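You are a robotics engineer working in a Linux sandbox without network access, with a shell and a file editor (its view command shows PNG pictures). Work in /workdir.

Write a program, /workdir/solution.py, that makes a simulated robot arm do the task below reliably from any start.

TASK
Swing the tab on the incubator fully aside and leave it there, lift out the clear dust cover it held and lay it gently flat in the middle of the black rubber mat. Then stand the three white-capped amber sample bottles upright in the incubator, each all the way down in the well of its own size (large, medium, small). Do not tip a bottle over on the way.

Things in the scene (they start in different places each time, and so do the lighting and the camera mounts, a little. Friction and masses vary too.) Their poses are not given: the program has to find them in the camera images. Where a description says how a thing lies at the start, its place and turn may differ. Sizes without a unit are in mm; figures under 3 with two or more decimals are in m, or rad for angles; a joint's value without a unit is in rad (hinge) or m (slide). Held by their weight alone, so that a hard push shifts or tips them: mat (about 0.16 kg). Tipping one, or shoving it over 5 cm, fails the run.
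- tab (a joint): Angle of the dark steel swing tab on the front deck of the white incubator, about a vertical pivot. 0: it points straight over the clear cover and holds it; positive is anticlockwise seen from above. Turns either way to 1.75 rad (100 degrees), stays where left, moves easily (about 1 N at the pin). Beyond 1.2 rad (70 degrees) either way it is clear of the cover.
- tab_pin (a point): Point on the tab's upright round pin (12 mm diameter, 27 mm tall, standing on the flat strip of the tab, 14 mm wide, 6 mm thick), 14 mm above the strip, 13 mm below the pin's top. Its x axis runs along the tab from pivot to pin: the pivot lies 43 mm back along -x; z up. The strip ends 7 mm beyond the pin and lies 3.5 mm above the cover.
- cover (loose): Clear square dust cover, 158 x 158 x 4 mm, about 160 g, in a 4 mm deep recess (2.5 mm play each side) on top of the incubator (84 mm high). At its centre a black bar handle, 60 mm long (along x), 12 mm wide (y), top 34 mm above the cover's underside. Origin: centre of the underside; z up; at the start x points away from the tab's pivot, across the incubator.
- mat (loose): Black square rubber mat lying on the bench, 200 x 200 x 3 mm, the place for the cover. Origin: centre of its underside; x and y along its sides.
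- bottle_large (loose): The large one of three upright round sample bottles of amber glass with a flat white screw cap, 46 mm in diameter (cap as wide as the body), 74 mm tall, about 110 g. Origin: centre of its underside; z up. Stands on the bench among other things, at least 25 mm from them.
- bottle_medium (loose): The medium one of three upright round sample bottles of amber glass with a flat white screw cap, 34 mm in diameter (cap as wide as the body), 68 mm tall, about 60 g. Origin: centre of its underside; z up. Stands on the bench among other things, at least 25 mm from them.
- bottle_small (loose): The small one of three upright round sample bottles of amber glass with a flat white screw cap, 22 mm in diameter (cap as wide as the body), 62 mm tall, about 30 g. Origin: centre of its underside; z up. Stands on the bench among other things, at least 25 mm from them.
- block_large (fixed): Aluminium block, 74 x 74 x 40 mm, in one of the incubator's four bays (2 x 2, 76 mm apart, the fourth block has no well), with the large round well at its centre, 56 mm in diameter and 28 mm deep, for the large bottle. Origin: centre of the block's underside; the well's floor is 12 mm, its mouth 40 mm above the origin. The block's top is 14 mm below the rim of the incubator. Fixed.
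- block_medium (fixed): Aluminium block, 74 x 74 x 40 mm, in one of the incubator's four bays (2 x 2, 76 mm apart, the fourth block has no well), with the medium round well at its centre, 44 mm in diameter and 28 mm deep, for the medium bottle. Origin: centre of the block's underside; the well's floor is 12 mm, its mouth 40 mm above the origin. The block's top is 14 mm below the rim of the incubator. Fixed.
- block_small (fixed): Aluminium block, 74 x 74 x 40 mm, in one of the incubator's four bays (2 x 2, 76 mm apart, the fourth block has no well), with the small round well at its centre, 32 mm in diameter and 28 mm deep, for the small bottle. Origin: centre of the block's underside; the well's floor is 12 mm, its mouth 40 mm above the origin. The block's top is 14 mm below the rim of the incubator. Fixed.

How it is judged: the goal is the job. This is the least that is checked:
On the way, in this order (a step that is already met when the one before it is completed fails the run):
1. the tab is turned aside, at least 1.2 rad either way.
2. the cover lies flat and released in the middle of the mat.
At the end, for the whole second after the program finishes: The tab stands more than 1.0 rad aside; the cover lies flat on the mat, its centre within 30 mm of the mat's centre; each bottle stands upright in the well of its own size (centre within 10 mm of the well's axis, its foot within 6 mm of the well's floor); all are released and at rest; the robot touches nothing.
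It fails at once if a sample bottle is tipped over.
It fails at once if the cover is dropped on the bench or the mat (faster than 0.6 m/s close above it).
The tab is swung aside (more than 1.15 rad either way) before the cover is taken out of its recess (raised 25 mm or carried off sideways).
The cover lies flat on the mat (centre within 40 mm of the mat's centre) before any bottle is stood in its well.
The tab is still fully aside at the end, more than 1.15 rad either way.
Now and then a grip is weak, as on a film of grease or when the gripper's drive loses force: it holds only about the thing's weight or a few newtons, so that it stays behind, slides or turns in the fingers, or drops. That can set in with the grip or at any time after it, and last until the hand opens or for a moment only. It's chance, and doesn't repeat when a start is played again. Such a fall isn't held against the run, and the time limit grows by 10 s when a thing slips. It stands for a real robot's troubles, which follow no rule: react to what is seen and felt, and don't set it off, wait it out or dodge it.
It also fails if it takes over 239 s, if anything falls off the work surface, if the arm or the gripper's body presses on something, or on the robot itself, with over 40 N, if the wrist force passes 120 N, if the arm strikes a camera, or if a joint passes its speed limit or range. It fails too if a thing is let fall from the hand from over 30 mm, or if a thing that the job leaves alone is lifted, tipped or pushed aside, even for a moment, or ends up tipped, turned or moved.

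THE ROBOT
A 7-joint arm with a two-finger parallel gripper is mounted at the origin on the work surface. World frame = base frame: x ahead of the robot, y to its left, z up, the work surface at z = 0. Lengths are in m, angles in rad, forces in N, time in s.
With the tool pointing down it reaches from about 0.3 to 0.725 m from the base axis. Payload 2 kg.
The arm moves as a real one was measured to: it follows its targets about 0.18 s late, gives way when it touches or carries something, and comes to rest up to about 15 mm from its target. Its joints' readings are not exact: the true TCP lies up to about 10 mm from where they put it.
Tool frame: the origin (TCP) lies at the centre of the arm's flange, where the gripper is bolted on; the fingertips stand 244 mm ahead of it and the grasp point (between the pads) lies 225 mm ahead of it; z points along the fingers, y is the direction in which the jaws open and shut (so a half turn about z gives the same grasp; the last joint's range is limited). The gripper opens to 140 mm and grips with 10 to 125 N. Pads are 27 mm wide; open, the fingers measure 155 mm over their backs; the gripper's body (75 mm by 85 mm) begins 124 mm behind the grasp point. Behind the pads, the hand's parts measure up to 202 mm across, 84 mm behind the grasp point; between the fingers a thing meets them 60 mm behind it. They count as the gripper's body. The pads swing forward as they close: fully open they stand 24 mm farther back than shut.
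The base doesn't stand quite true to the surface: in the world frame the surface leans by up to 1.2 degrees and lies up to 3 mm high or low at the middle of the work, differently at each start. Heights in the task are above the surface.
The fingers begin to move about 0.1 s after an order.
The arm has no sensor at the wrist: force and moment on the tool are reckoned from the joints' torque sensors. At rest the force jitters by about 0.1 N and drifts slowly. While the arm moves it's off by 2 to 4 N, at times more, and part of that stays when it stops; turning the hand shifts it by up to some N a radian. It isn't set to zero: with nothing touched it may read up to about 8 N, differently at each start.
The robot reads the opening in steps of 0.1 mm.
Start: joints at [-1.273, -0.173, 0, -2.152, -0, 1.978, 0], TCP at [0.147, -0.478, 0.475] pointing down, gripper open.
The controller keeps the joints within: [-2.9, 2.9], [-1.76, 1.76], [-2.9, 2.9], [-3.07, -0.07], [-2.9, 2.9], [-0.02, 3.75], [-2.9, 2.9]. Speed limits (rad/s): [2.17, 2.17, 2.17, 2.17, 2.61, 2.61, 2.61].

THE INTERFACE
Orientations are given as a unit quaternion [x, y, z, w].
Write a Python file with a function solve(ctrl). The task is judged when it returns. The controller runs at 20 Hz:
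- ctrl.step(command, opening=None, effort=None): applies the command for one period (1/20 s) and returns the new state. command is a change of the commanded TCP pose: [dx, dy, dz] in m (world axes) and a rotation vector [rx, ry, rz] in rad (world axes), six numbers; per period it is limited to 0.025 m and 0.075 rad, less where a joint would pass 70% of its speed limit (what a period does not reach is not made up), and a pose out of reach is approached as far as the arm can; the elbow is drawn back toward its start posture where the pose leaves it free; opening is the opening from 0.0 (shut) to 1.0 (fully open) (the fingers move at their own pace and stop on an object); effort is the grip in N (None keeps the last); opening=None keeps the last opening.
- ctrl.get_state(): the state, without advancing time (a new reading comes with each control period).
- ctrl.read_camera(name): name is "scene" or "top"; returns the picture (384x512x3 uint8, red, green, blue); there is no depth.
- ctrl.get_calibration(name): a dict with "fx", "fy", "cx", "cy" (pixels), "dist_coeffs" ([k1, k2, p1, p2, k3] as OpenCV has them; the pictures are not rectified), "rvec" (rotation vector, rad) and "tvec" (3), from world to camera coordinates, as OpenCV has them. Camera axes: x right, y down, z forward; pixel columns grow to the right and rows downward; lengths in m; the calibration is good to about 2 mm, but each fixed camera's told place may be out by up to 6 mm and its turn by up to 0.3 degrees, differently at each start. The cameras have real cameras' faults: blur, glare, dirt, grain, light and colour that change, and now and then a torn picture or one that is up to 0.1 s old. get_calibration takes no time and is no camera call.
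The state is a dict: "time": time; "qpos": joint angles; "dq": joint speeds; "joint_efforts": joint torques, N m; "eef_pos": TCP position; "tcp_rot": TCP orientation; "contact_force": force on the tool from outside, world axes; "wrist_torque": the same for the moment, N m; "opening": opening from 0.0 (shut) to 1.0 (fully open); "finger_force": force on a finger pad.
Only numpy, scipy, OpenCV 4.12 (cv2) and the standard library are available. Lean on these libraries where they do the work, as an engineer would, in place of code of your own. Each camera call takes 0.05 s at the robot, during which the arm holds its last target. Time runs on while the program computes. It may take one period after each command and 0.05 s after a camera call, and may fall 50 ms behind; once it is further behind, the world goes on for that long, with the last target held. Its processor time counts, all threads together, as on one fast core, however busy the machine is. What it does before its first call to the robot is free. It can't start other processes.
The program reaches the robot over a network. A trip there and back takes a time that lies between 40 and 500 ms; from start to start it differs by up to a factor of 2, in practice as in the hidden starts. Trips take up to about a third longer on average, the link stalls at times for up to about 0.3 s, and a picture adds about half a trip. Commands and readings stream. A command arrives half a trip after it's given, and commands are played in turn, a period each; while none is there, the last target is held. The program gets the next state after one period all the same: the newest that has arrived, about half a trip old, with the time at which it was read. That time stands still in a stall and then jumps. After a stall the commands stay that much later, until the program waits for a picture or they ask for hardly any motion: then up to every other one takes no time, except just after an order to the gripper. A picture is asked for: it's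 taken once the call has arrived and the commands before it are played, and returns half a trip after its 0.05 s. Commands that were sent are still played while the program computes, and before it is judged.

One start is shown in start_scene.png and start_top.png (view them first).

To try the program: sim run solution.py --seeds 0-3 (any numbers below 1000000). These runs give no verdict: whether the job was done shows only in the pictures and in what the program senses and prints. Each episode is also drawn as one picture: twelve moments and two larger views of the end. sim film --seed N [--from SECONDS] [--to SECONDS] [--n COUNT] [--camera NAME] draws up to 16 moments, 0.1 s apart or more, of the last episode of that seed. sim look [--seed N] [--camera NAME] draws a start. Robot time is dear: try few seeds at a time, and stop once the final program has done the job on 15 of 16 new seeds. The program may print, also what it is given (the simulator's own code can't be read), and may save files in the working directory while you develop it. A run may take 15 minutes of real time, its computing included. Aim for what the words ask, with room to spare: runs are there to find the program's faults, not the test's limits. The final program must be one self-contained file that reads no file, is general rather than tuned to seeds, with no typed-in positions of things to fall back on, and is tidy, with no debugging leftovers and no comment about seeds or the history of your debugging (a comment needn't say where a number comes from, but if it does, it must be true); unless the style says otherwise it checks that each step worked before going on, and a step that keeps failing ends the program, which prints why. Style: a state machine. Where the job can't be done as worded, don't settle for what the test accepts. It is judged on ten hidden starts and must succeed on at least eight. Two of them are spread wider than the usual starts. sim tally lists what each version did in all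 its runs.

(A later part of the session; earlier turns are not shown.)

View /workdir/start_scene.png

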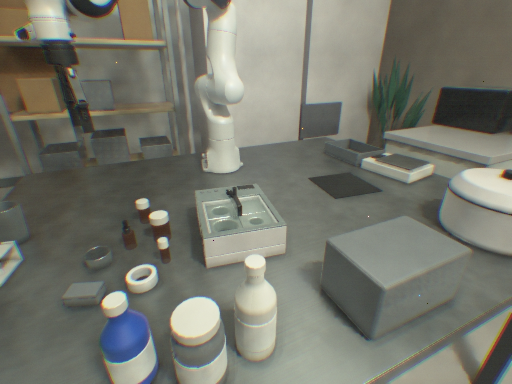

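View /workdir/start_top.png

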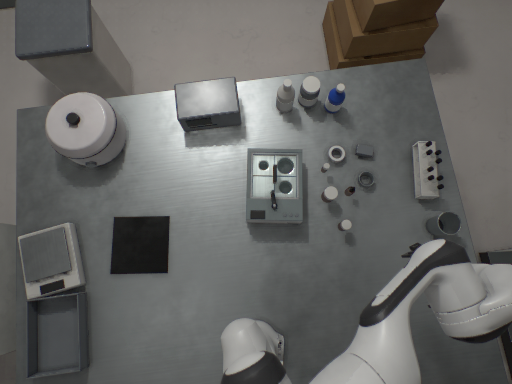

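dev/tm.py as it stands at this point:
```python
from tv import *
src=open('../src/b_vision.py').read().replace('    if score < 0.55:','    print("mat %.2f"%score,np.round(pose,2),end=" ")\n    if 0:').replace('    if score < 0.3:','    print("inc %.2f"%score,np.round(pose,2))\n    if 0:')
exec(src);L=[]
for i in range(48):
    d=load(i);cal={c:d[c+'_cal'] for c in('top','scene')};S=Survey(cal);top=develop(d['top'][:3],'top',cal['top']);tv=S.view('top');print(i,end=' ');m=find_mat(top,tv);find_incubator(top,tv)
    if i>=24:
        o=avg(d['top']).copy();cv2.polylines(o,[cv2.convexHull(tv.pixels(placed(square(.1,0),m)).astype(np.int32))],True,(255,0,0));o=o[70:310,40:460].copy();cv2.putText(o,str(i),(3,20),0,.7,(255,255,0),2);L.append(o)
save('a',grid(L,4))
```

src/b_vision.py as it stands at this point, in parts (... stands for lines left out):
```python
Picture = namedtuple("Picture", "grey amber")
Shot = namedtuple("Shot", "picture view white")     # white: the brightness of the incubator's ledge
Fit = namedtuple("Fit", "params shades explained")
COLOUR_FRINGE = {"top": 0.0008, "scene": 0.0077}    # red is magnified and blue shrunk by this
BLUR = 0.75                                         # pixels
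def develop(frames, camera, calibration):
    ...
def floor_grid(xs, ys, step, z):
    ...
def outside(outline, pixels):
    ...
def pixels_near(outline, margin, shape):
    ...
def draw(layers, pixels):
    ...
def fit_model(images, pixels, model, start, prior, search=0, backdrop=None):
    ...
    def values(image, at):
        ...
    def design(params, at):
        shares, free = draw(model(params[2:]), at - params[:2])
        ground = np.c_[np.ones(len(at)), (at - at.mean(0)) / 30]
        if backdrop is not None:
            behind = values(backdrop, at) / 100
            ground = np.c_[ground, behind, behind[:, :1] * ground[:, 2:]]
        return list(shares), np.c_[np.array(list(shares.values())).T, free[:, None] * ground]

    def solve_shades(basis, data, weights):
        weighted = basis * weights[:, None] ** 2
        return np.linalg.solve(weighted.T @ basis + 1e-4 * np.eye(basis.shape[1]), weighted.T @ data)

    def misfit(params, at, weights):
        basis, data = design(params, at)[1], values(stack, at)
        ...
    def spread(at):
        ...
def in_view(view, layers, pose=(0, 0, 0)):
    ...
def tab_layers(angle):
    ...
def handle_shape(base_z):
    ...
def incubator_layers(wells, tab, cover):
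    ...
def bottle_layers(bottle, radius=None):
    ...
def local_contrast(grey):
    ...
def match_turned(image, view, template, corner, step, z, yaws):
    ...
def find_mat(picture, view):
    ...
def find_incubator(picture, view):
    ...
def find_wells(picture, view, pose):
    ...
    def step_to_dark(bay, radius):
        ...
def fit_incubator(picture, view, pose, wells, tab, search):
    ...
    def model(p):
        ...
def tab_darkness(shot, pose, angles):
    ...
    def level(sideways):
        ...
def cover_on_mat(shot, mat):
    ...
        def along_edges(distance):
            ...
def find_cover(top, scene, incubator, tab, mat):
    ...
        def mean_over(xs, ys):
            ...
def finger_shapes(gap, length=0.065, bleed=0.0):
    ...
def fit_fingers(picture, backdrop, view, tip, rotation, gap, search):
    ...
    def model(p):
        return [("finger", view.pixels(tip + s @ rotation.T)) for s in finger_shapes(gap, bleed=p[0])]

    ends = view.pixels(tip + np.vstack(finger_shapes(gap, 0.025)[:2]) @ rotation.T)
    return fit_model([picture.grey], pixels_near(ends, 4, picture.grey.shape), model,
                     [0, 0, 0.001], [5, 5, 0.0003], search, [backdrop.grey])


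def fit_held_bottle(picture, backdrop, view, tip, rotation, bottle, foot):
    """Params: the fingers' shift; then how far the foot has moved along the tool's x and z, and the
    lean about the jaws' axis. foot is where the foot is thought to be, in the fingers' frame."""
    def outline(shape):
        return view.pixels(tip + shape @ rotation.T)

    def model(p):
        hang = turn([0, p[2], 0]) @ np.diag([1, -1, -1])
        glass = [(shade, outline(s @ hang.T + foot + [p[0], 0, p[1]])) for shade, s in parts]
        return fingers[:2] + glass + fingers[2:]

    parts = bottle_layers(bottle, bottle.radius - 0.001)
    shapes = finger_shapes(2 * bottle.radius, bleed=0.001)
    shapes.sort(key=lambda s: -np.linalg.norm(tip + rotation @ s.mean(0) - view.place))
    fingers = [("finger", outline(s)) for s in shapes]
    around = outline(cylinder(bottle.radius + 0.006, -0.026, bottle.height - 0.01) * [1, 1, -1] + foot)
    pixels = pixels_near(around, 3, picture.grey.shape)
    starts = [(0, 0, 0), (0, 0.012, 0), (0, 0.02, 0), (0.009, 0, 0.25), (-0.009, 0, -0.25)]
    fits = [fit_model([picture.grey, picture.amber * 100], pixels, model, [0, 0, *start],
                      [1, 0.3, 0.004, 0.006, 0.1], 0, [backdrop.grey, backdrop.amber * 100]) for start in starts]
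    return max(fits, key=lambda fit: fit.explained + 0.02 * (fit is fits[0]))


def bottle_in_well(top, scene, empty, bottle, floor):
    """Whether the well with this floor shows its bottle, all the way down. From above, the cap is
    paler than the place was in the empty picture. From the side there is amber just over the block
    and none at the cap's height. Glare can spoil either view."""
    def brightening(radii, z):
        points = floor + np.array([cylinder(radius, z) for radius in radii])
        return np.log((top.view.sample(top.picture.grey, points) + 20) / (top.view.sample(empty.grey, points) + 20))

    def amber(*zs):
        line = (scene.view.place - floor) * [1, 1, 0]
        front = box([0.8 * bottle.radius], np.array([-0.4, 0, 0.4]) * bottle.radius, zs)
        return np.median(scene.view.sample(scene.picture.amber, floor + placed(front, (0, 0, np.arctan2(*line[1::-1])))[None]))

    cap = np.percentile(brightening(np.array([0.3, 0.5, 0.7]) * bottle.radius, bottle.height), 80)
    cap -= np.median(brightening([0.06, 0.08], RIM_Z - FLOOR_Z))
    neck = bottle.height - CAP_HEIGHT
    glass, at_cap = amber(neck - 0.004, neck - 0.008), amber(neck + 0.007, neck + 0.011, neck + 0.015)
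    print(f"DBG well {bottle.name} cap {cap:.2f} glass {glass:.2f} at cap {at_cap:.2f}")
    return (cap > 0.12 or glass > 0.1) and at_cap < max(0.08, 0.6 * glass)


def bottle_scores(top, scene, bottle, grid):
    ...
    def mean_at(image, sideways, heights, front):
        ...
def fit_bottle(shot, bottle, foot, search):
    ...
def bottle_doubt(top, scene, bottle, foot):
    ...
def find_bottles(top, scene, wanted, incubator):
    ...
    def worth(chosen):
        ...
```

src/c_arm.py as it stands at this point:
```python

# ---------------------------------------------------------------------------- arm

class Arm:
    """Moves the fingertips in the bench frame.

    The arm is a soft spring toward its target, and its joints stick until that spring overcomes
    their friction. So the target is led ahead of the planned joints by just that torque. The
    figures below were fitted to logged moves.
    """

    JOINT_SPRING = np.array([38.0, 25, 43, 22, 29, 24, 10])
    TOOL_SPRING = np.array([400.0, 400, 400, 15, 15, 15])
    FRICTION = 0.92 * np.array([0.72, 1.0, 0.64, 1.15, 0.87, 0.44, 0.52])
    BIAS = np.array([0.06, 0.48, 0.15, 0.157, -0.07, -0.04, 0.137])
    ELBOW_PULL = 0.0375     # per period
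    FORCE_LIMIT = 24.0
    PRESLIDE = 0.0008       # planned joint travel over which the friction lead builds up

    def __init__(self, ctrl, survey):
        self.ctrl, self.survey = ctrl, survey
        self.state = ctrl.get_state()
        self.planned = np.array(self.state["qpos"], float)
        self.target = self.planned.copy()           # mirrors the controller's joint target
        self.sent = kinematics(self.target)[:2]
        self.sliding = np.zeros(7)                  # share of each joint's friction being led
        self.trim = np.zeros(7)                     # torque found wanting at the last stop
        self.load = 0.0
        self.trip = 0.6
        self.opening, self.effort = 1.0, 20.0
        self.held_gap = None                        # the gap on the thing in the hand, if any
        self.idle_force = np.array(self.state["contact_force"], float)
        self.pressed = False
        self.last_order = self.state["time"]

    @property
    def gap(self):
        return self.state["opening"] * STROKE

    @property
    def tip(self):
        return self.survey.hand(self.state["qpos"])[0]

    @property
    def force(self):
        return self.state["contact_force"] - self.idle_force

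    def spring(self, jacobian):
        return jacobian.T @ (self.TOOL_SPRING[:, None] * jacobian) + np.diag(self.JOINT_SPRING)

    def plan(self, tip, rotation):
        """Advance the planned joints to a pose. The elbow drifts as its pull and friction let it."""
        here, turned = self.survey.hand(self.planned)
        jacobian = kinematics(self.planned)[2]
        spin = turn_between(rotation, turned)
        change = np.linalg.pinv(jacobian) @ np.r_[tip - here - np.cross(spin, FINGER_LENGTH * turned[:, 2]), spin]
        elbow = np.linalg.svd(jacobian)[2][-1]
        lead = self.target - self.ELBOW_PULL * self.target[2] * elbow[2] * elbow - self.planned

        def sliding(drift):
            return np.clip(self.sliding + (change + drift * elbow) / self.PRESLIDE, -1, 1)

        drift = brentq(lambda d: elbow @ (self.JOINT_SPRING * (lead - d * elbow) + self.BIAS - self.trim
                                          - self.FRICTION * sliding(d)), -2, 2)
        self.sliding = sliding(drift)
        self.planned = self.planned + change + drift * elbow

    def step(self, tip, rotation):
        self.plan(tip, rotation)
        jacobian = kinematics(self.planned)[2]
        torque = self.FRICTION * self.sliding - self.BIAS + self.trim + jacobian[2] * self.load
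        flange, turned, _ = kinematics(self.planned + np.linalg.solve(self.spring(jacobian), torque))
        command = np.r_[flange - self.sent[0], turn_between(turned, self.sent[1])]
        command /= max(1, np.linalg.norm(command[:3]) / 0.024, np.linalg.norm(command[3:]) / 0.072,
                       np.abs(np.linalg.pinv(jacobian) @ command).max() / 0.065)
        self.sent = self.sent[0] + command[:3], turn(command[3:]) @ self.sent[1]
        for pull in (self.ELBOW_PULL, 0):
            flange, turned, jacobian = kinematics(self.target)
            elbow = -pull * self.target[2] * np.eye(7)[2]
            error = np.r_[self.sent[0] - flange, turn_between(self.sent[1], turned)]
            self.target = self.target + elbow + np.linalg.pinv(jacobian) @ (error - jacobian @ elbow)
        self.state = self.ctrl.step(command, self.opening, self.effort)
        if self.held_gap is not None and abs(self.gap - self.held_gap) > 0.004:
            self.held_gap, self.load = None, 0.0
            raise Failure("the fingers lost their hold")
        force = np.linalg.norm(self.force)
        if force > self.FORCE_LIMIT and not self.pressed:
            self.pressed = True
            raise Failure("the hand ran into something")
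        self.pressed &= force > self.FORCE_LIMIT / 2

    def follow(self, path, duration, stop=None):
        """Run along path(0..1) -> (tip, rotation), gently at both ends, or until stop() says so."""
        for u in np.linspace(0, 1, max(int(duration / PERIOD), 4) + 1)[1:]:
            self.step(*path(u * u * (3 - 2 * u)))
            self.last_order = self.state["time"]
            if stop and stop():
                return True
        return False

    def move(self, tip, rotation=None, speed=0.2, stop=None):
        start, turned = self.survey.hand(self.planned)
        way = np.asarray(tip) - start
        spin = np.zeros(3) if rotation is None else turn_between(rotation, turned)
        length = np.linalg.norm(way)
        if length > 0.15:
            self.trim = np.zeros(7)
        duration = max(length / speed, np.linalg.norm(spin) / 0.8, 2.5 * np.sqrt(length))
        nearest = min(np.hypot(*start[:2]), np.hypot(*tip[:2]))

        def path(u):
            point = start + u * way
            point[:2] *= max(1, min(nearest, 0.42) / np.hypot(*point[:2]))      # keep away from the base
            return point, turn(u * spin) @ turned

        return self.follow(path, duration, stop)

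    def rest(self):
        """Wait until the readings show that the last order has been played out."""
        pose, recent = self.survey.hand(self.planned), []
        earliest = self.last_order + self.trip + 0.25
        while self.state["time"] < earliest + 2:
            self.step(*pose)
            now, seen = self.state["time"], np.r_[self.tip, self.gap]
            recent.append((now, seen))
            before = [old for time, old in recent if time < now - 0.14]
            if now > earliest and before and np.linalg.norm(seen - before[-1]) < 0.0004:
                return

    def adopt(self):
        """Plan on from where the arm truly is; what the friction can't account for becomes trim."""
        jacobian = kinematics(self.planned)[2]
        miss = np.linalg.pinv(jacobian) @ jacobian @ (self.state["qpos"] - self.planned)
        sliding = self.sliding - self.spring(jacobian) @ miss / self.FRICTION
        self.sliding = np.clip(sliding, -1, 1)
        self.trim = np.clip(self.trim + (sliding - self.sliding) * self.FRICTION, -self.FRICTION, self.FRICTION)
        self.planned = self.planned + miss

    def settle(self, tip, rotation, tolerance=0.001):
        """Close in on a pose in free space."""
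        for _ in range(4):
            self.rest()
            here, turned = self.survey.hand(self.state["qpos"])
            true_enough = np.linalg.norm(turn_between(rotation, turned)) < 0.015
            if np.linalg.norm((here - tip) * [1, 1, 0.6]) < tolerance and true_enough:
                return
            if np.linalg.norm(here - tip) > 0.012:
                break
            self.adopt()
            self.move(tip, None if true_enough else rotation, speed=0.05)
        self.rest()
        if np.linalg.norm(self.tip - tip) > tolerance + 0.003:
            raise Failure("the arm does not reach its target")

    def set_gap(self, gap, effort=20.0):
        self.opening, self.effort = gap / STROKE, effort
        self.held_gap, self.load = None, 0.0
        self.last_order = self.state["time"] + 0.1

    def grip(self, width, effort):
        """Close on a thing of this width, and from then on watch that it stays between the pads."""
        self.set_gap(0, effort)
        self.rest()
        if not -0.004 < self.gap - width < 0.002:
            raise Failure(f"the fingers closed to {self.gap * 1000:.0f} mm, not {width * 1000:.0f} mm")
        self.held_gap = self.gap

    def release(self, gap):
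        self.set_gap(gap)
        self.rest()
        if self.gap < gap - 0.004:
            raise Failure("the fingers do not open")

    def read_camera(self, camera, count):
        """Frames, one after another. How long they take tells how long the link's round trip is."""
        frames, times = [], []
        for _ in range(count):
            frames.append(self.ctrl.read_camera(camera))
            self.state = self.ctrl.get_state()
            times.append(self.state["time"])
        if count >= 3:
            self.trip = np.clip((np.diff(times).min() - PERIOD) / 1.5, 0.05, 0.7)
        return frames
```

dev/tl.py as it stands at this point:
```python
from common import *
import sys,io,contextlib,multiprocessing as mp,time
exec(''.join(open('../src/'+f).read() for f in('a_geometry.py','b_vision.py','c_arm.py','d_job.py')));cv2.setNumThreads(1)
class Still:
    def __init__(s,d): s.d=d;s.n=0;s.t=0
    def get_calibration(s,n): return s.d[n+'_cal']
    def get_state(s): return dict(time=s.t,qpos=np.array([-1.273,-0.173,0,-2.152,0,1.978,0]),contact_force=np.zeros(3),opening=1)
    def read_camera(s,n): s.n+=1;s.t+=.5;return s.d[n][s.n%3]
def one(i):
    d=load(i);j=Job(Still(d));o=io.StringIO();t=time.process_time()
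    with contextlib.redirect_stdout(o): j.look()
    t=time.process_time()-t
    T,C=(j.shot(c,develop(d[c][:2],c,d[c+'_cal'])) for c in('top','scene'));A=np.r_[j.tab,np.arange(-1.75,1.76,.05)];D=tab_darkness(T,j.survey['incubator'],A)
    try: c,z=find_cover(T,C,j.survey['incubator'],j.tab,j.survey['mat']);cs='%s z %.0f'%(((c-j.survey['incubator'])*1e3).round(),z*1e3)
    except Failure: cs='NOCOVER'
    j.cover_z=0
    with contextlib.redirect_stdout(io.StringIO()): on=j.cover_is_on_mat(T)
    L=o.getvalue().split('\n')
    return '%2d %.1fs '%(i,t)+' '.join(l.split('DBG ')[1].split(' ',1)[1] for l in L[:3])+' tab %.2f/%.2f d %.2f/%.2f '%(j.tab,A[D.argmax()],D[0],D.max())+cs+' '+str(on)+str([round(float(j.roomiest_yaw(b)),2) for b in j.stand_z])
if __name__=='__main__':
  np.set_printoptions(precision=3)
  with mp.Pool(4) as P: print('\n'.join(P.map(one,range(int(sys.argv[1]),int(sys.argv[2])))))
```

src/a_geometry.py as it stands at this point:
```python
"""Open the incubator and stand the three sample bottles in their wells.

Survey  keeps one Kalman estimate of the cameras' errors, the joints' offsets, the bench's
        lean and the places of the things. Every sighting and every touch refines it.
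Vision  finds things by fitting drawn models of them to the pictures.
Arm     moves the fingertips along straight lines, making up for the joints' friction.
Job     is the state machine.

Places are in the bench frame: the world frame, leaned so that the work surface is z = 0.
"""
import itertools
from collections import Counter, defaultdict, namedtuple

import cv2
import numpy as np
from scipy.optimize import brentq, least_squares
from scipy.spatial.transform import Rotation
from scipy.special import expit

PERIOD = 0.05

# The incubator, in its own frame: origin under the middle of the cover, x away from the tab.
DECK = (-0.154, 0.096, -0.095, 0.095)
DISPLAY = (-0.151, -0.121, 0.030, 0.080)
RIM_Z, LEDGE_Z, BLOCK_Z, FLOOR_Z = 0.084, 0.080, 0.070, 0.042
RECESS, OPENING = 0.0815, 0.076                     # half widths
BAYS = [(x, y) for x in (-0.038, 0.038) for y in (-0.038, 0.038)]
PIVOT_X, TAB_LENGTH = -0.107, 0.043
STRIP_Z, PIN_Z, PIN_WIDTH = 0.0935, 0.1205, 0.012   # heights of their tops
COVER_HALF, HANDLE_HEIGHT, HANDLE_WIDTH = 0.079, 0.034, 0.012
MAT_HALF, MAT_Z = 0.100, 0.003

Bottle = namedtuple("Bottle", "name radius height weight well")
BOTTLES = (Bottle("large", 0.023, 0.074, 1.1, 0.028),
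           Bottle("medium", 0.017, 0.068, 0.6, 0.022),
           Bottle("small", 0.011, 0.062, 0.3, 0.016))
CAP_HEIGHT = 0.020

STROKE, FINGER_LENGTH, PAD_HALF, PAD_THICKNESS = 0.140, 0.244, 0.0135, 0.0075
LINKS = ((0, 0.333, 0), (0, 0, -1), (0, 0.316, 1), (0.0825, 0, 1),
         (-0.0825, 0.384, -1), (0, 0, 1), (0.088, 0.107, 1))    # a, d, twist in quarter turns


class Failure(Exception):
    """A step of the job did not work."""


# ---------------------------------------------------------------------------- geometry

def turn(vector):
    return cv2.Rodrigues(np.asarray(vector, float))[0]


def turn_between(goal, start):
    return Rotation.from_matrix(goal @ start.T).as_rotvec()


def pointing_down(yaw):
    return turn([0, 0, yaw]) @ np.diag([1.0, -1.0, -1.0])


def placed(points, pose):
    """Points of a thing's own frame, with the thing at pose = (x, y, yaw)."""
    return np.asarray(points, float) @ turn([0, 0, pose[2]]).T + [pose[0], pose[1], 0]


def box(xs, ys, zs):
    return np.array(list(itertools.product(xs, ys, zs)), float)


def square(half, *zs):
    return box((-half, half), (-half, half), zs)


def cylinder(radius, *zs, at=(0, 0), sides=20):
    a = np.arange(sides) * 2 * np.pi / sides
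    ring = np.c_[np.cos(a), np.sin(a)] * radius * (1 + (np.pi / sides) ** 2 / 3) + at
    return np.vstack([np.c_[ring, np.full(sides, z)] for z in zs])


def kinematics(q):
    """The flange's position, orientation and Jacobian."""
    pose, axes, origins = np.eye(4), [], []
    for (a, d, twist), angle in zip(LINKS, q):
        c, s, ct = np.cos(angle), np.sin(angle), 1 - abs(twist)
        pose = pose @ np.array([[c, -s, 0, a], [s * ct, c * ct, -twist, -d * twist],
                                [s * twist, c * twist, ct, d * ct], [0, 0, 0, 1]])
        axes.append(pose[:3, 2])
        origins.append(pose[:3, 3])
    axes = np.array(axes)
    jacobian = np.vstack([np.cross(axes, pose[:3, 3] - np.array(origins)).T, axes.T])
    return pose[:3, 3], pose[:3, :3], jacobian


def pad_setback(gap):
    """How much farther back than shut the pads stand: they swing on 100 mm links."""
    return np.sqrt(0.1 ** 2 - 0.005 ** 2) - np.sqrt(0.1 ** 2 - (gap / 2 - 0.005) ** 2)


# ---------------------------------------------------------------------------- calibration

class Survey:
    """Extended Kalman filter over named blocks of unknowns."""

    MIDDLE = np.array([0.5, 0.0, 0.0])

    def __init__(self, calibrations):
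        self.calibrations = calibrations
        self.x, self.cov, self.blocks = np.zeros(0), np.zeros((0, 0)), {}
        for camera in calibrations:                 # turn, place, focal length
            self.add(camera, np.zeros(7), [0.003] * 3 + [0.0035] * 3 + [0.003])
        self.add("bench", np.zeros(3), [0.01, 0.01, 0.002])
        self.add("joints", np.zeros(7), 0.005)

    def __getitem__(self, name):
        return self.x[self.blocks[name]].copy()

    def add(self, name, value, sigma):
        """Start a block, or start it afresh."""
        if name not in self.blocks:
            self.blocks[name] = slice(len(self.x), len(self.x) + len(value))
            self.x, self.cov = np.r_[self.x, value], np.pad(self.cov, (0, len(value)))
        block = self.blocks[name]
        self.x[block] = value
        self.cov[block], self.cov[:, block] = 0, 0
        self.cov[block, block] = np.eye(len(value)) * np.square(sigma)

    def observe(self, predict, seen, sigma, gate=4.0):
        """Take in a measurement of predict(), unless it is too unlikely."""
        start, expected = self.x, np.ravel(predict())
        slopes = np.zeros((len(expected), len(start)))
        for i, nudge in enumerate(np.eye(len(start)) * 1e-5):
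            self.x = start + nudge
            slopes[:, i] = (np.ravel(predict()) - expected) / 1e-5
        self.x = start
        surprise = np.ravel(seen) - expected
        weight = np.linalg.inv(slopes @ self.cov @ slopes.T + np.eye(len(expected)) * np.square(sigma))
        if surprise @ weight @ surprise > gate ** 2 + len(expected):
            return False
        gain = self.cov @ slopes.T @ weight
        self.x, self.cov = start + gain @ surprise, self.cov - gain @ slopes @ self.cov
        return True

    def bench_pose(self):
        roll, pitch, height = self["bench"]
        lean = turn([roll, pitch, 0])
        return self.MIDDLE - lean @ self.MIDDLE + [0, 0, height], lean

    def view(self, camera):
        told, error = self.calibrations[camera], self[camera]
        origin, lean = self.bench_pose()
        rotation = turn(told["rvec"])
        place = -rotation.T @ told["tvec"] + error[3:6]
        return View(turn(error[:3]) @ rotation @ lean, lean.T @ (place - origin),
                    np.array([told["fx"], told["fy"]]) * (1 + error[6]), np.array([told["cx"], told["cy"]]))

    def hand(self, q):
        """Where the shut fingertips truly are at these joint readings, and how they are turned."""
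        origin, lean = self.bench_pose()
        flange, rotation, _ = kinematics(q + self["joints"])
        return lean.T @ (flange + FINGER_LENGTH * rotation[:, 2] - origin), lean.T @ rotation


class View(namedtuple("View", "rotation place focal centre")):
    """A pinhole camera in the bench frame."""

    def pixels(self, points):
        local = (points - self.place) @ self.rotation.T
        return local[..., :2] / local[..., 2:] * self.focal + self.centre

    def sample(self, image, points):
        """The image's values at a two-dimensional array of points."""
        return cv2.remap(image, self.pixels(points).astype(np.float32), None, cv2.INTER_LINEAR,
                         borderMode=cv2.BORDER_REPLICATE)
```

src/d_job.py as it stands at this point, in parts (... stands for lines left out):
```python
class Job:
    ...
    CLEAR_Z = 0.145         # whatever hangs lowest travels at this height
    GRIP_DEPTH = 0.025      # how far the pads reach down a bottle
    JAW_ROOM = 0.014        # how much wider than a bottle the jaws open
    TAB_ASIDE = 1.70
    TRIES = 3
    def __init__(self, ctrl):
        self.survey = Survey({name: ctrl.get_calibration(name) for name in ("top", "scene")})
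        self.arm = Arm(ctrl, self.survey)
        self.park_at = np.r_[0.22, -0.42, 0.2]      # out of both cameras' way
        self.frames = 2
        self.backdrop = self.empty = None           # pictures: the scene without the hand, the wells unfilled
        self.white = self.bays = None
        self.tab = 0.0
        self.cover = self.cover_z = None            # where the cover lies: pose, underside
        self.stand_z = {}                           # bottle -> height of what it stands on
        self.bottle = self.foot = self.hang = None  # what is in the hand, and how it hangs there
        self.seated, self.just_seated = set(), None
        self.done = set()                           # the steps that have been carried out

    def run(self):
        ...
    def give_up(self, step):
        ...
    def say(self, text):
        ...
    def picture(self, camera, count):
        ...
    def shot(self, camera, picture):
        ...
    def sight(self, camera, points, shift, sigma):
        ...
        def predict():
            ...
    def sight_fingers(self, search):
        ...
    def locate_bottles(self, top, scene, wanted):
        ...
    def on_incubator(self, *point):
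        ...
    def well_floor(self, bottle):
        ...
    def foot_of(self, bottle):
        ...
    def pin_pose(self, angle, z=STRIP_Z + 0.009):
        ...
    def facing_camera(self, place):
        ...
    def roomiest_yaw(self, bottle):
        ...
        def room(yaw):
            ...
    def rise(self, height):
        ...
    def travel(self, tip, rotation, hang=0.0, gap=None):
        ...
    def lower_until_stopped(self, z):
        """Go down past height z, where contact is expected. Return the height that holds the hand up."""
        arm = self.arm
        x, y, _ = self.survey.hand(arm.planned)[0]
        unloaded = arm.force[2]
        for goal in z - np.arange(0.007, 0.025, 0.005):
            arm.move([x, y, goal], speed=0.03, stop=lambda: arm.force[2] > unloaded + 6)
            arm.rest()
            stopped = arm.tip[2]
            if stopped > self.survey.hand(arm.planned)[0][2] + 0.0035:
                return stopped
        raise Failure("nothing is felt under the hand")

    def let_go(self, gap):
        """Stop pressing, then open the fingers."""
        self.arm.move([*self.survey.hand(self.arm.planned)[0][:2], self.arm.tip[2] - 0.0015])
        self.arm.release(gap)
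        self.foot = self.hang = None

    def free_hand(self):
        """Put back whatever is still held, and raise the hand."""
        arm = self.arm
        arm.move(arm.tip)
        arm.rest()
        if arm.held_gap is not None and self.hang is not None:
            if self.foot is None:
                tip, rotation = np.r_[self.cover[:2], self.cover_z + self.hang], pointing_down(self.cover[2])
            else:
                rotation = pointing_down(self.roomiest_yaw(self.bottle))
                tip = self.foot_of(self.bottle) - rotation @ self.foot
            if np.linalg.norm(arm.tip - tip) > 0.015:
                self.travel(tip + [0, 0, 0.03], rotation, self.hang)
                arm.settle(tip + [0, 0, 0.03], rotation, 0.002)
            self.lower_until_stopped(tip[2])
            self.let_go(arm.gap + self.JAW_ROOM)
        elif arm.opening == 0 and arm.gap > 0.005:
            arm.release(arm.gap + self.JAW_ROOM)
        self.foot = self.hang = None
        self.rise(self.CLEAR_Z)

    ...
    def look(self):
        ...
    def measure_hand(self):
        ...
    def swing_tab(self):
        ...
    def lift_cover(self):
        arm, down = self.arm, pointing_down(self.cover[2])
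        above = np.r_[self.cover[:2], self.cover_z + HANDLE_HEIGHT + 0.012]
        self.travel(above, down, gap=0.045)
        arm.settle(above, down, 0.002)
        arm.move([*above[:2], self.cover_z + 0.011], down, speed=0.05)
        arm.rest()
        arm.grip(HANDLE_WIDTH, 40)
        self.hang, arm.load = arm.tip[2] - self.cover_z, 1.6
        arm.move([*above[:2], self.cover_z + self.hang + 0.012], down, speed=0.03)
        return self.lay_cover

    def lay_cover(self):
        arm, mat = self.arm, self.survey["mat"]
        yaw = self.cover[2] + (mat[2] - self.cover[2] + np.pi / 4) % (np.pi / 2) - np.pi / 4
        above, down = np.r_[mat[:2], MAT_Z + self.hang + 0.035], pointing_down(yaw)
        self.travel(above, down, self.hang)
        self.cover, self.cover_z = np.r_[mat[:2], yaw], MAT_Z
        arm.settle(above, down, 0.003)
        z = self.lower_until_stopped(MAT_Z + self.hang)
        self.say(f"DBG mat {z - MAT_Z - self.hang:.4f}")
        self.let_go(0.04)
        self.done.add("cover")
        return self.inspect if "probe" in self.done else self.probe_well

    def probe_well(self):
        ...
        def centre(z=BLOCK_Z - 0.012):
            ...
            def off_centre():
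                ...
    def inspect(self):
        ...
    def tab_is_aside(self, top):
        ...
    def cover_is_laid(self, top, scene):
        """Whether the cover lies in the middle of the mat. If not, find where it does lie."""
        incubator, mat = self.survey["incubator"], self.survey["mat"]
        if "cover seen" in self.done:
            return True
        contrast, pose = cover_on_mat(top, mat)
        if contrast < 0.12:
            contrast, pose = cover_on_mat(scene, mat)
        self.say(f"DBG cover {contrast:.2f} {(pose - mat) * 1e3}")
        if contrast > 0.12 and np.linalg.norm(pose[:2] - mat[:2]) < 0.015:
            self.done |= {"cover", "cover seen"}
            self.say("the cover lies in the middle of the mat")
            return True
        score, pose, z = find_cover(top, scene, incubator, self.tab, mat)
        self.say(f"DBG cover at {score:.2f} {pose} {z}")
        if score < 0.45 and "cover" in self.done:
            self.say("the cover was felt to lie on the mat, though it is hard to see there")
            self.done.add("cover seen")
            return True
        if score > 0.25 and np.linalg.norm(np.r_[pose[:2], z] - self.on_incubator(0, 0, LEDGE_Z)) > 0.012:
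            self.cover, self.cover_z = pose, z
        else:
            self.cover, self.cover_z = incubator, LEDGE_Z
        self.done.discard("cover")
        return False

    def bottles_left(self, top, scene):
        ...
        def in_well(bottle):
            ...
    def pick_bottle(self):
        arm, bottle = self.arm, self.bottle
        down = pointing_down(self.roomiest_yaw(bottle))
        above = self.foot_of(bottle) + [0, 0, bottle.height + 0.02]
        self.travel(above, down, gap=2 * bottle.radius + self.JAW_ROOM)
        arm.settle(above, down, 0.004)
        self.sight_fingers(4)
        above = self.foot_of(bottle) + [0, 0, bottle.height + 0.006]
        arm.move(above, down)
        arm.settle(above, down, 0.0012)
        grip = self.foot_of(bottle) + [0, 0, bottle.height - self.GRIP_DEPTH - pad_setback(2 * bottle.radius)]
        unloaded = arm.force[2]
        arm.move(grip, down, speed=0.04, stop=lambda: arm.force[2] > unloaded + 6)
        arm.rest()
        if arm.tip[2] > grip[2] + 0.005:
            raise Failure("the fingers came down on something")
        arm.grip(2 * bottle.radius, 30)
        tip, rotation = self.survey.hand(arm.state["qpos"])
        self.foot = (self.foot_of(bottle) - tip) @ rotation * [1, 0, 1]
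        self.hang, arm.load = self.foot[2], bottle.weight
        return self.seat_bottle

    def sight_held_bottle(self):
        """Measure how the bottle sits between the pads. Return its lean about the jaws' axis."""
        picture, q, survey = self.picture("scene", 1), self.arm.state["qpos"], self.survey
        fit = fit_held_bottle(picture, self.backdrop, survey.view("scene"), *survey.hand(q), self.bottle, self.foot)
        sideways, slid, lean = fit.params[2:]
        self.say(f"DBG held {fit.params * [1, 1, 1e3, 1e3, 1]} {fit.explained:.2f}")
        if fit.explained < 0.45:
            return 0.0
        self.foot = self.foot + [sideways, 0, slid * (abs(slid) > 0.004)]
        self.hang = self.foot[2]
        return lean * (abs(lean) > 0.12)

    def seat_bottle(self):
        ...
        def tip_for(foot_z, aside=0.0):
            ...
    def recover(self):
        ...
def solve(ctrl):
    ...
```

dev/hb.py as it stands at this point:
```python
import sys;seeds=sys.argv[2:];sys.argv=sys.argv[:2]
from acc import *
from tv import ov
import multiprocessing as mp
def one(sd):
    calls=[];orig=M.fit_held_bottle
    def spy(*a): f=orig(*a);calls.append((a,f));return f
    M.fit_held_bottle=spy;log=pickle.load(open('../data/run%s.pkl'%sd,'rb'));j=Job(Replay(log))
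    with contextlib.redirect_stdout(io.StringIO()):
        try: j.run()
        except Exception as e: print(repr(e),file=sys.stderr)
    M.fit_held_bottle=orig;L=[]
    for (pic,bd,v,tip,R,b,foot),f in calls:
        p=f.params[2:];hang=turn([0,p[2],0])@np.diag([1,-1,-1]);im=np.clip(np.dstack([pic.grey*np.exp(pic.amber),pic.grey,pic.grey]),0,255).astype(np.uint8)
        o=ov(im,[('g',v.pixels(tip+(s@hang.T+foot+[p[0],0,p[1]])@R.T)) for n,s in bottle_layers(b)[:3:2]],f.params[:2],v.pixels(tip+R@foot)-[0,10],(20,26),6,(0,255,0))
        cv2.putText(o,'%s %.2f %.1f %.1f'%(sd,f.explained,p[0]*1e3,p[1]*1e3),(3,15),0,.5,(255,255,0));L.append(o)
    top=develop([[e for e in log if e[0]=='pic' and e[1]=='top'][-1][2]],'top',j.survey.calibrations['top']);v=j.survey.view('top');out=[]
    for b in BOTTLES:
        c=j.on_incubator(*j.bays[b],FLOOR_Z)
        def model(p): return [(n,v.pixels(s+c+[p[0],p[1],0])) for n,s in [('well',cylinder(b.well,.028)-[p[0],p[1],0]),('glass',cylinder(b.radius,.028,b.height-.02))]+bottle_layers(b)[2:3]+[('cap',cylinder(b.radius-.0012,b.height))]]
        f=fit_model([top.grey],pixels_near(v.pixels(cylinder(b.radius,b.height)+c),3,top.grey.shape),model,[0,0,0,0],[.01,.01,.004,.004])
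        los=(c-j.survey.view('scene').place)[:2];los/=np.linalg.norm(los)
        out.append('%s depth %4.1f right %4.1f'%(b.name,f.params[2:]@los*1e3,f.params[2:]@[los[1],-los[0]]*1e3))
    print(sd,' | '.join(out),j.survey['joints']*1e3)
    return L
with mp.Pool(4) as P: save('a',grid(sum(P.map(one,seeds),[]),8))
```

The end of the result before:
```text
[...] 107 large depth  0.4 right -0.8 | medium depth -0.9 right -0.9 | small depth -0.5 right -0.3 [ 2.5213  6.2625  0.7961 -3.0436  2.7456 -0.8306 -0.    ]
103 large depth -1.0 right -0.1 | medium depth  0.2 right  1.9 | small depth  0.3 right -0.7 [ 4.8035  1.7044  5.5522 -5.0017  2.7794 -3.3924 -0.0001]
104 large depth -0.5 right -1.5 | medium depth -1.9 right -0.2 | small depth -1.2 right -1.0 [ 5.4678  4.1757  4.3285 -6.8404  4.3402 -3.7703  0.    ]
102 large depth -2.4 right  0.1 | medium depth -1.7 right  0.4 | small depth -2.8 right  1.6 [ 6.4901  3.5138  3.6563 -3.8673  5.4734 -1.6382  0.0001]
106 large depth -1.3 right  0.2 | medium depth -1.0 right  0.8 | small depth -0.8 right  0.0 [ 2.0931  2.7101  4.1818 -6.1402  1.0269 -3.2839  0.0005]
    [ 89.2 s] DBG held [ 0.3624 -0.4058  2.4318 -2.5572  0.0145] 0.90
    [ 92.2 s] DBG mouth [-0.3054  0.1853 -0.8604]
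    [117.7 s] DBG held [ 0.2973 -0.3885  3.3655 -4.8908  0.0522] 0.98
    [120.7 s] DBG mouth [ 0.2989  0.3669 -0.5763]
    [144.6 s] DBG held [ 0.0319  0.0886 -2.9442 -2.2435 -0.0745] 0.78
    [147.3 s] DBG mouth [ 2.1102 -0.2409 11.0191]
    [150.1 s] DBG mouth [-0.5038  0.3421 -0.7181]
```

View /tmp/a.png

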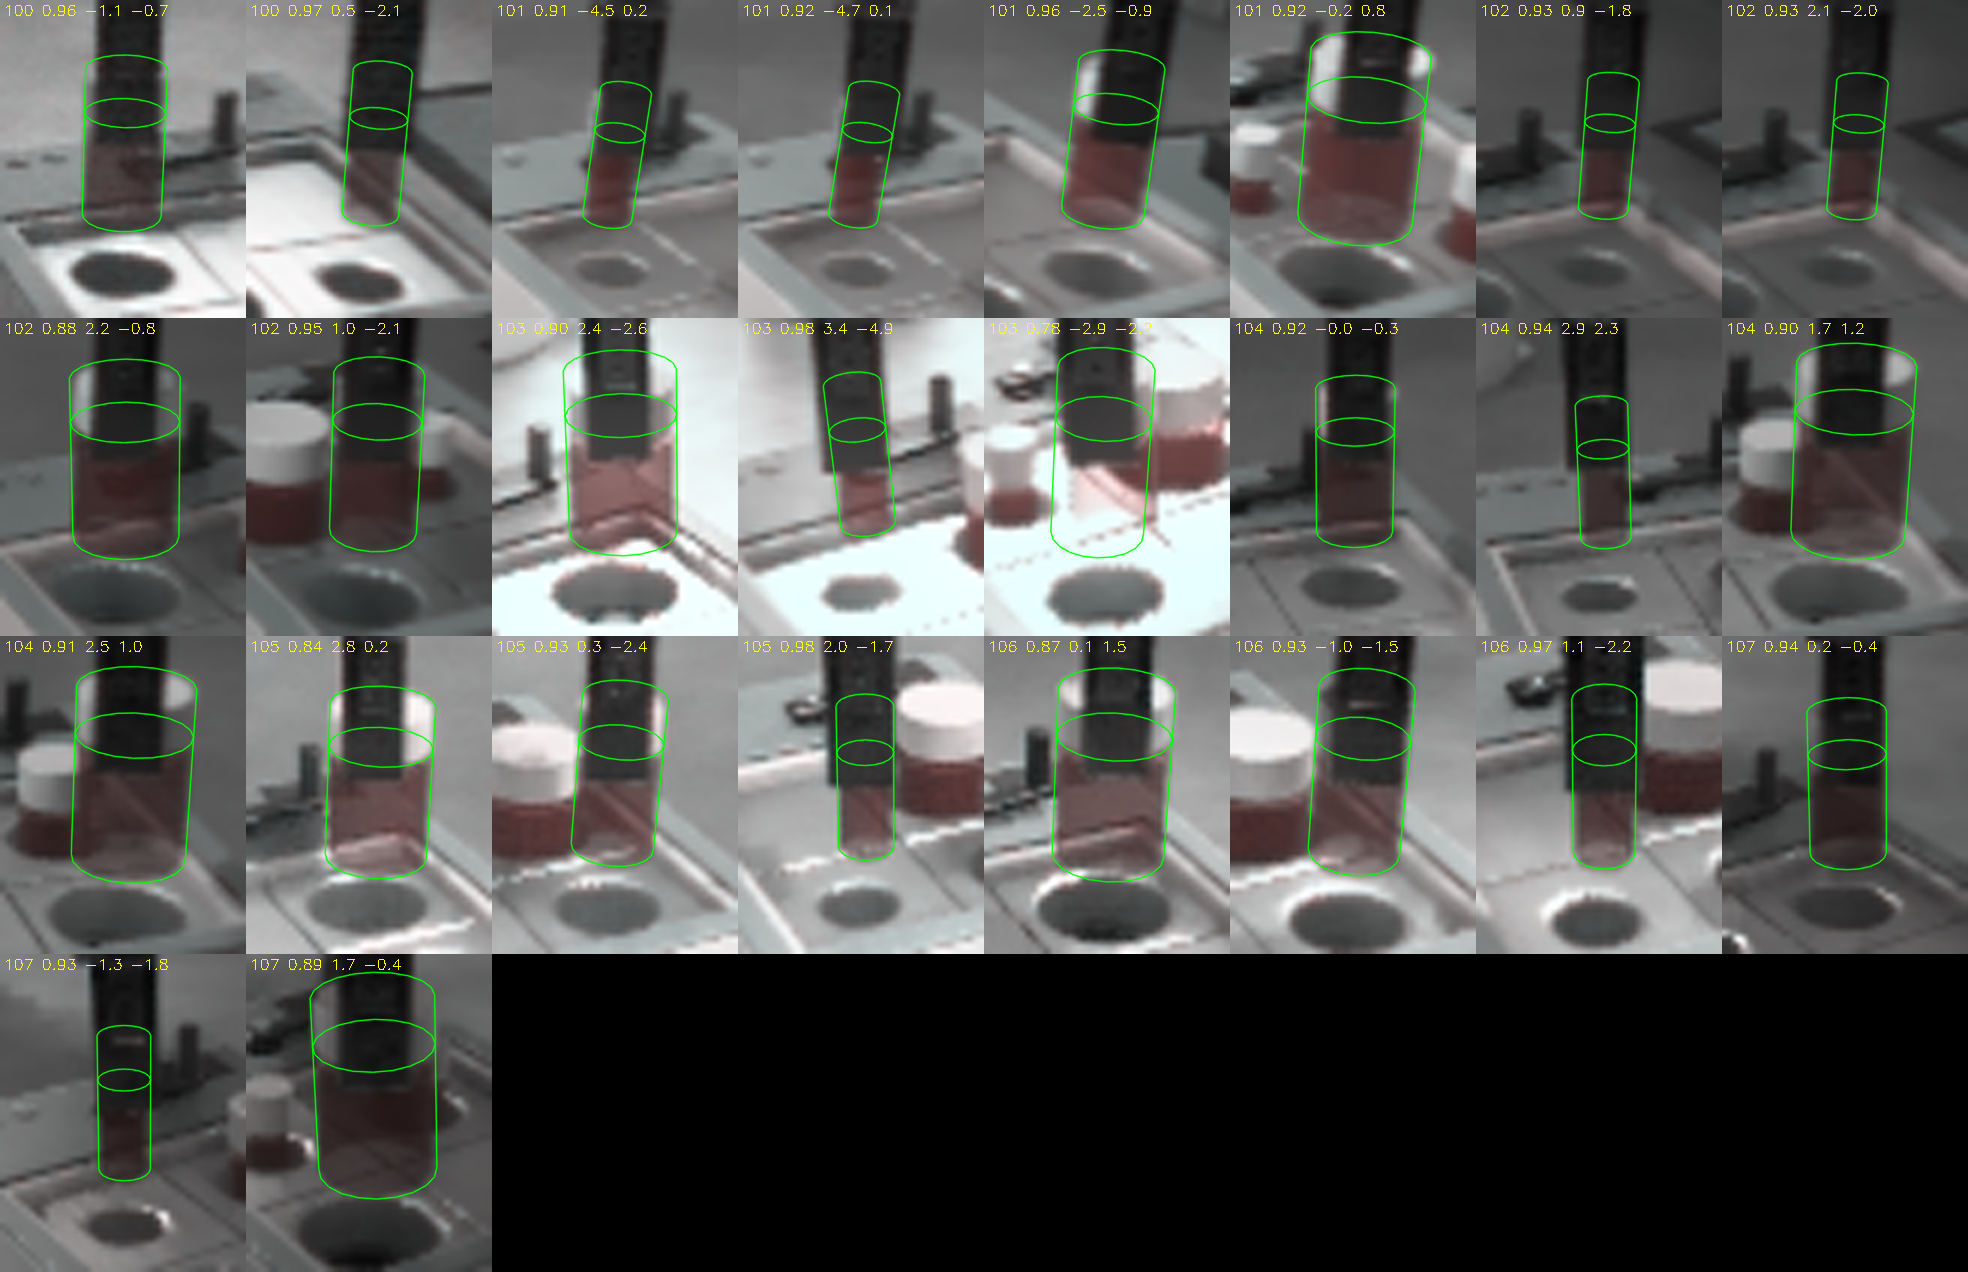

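```bash
cd /workdir/src; python3 - <<'E'
s=open('b_vision.py').read()
old=s[s.index("        ground = np.c_[np.ones(len(at)), (at"):s.index("    def solve_shades")]
s=s.replace(old,'''        columns = list(shares.values()) + [free, *(free * (at - at.mean(0)).T / 30)]
        if backdrop is not None:
            behind = values(backdrop, at).T / 100
            columns += [*(free * behind), columns[-1] * behind[0]]
            if "glass" in shares:
                columns += [*((shares["glass"] + shares["foot"]) * behind)]
        return list(shares), np.array(columns).T

''')
s=s.replace("def fit_held_bottle(picture, backdrop, view, tip, rotation, bottle, foot):","def fit_held_bottle(picture, backdrop, view, tip, rotation, bottle, foot, may_have_slid):")
i=s.index("    starts = [(0, 0, 0)");j=s.index("def bottle_in_well")
s=s[:i]+'''    starts, prior = [(0, 0, 0)], [1, 0.3, 0.003, 0.002, 0.005]
    if may_have_slid:
        starts, prior = starts + [(0, 0.01, 0), (0, 0.02, 0)], [1, 0.3, 0.004, 0.005, 0.06]
    fits = [fit_model([picture.grey, picture.amber * 100], pixels, model, [0, 0, *start], prior, 0,
                      [backdrop.grey, backdrop.amber * 100]) for start in starts]
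    return max(fits, key=lambda fit: fit.explained + 0.02 * (fit is fits[0]))


'''+s[j:]
open('b_vision.py','w').write(s)

s=open('c_arm.py').read()
s=s.replace('''        self.idle_force = np.array(self.state["contact_force"], float)
        self.pressed = False
        self.last_order = self.state["time"]
''','''        self.weakened = False                       # whether the present grip has lost force
        self.idle_force = np.array(self.state["contact_force"], float)
        self.forces = deque([self.idle_force], maxlen=5)
        self.pressed = False
        self.clock = self.last_order = self.state["time"]       # runs on when the link stalls
''')
s=s.replace('''        return self.state["contact_force"] - self.idle_force
''','''        """The force on the hand, without the brief spikes of a first touch."""
        return np.median(self.forces, axis=0) - self.idle_force
''')
i=s.index("        self.state = self.ctrl.step");j=s.index("    def follow")
s=s[:i]+'''        self.watch(self.ctrl.step(command, self.opening, self.effort))

    def watch(self, state):
        """Take in a new reading, and raise Failure if the hold is lost or the hand presses hard."""
        if state["time"] > self.state["time"]:
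            self.forces.append(state["contact_force"])
        self.state, self.clock = state, max(self.clock + PERIOD, state["time"])
        if self.held_gap is not None:
            self.weakened |= state["finger_force"] < 0.7 * self.effort
            if abs(self.gap - self.held_gap) > 0.004:
                self.held_gap, self.load = None, 0.0
                raise Failure("the fingers lost their hold")
        force = np.linalg.norm(self.force)
        if force > self.FORCE_LIMIT and not self.pressed:
            self.pressed = True
            raise Failure("the hand ran into something")
        self.pressed &= force > self.FORCE_LIMIT / 2

'''+s[j:]
s=s.replace('''            self.last_order = self.state["time"]
            if stop''','''            self.last_order = self.clock
            if stop''')
s=s.replace('''    def rest(self):
        """Wait until the readings show that the last order has been played out."""''','''    def rest(self, until=lambda: True):
        """Wait until the readings show that the last order has been played out."""''')
s=s.replace("self.last_order + self.trip + 0.25","self.last_order + self.trip + 0.2")
s=s.replace("np.linalg.norm(seen - before[-1]) < 0.0004:","np.linalg.norm(seen - before[-1]) < 0.0004 and until():")
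s=s.replace('''        self.last_order = self.state["time"] + 0.1
''','''        self.last_order = self.clock + 0.1
''')
s=s.replace('''        self.set_gap(0, effort)
        self.rest()''','''        self.set_gap(0, effort)
        self.rest(until=lambda: self.gap < width + 0.002)''').replace('''        self.held_gap = self.gap
''','''        self.held_gap, self.weakened = self.gap, False
''').replace('''        self.set_gap(gap)
        self.rest()''','''        self.set_gap(gap)
        self.rest(until=lambda: self.gap > gap - 0.004)''')
s=s.replace('''            times.append(self.state["time"])
''','''            times.append(self.state["time"])
        self.clock = times[-1]
''')
open('c_arm.py','w').write(s)
s=open('a_geometry.py').read().replace("Counter, defaultdict, namedtuple","Counter, defaultdict, deque, namedtuple");open('a_geometry.py','w').write(s)

s=open('d_job.py').read()
s=s.replace("self.park_at = np.r_[0.22, -0.42, 0.2]      # out of both cameras' way","self.park_at = self.arm.tip                 # the start is out of both cameras' way")
s=s.replace("TRIES = 3","TRIES = 4")
s=s.replace("arm.move([x, y, goal], speed=0.03,","arm.move([x, y, goal], speed=0.025,")
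s=s.replace('''    def let_go(self''','''    def lift(self, width, effort, weight, hang, room):
        """Grip the thing between the fingers and raise it. If the grip goes weak on the way up,
        set the thing down again and take a fresh one."""
        arm = self.arm
        start = self.survey.hand(arm.planned)[0]
        for attempt in range(1, self.TRIES + 1):
            arm.grip(width, effort)
            self.hang, arm.load = hang, weight

            def weak():
                return arm.weakened and attempt < self.TRIES

            if not (arm.move(start + [0, 0, 0.008], speed=0.015, stop=weak)
                    or arm.move([*start[:2], self.CLEAR_Z + hang], speed=0.08, stop=weak)):
                return
            self.say("the grip has gone weak: setting down and gripping afresh")
            arm.rest()
            arm.move(start, speed=0.04)
            arm.rest()
            arm.release(width + room)
            arm.settle(start, self.survey.hand(arm.planned)[1], 0.002)

    def let_go(self''')
s=s.replace('''        arm.move(arm.tip)
        arm.rest()
        if arm.held_gap''','''        if arm.pressed:
            arm.move(arm.tip)
        arm.rest()
        if arm.held_gap''')
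s=s.replace('''        arm.grip(HANDLE_WIDTH, 40)
        self.hang, arm.load = arm.tip[2] - self.cover_z, 1.6
        arm.move([*above[:2], self.cover_z + self.hang + 0.012], down, speed=0.03)
''','''        self.lift(HANDLE_WIDTH, 40, COVER_WEIGHT, arm.tip[2] - self.cover_z, 0.02)
''')
s=s.replace('''        yaw = self.cover[2] + (mat[2] - self.cover[2] + np.pi / 4) % (np.pi / 2) - np.pi / 4
        above, down = np.r_[mat[:2], MAT_Z + self.hang + 0.035], pointing_down(yaw)''','''        above, down = np.r_[mat[:2], MAT_Z + self.hang + 0.035], pointing_down(mat[2])''').replace("self.cover, self.cover_z = np.r_[mat[:2], yaw], MAT_Z","self.cover, self.cover_z = mat, MAT_Z")
s=s.replace("mat[:2]) < 0.015:","mat[:2]) < 0.02:")
s=s.replace('''        arm.grip(2 * bottle.radius, 30)
        tip, rotation''','''        tip, rotation''').replace('''        self.hang, arm.load = self.foot[2], bottle.weight
''','''        self.lift(2 * bottle.radius, 30, bottle.weight, self.foot[2], self.JAW_ROOM)
''')
s=s.replace('''fit = fit_held_bottle(picture, self.backdrop, survey.view("scene"), *survey.hand(q), self.bottle, self.foot)''','''fit = fit_held_bottle(picture, self.backdrop, survey.view("scene"), *survey.hand(q),
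                              self.bottle, self.foot, self.arm.weakened)''')
s=s.replace("slid * (abs(slid) > 0.004)","slid * (slid > 0.004)")
open('d_job.py','w').write(s)
s=open('a_geometry.py').read().replace("COVER_HALF, HANDLE_HEIGHT, HANDLE_WIDTH = 0.079, 0.034, 0.012","COVER_HALF, COVER_WEIGHT, HANDLE_HEIGHT, HANDLE_WIDTH = 0.079, 1.6, 0.034, 0.012");open('a_geometry.py','w').write(s)
E
cd ../dev; cat ../src/[abcd]_*.py > new.py; sed 's/f=orig(\*a);calls.append((a,f));return f/f=orig(*a);calls.append((a,NEW.fit_held_bottle(*a,False)));return f/; s/^import multiprocessing as mp/import multiprocessing as mp, new as NEW/' hb.py > hb2.py; OMP_NUM_THREADS=1 python3 hb2.py v3 100 101 102 103 104 105 106 107 >/dev/null
```

View /tmp/a.png

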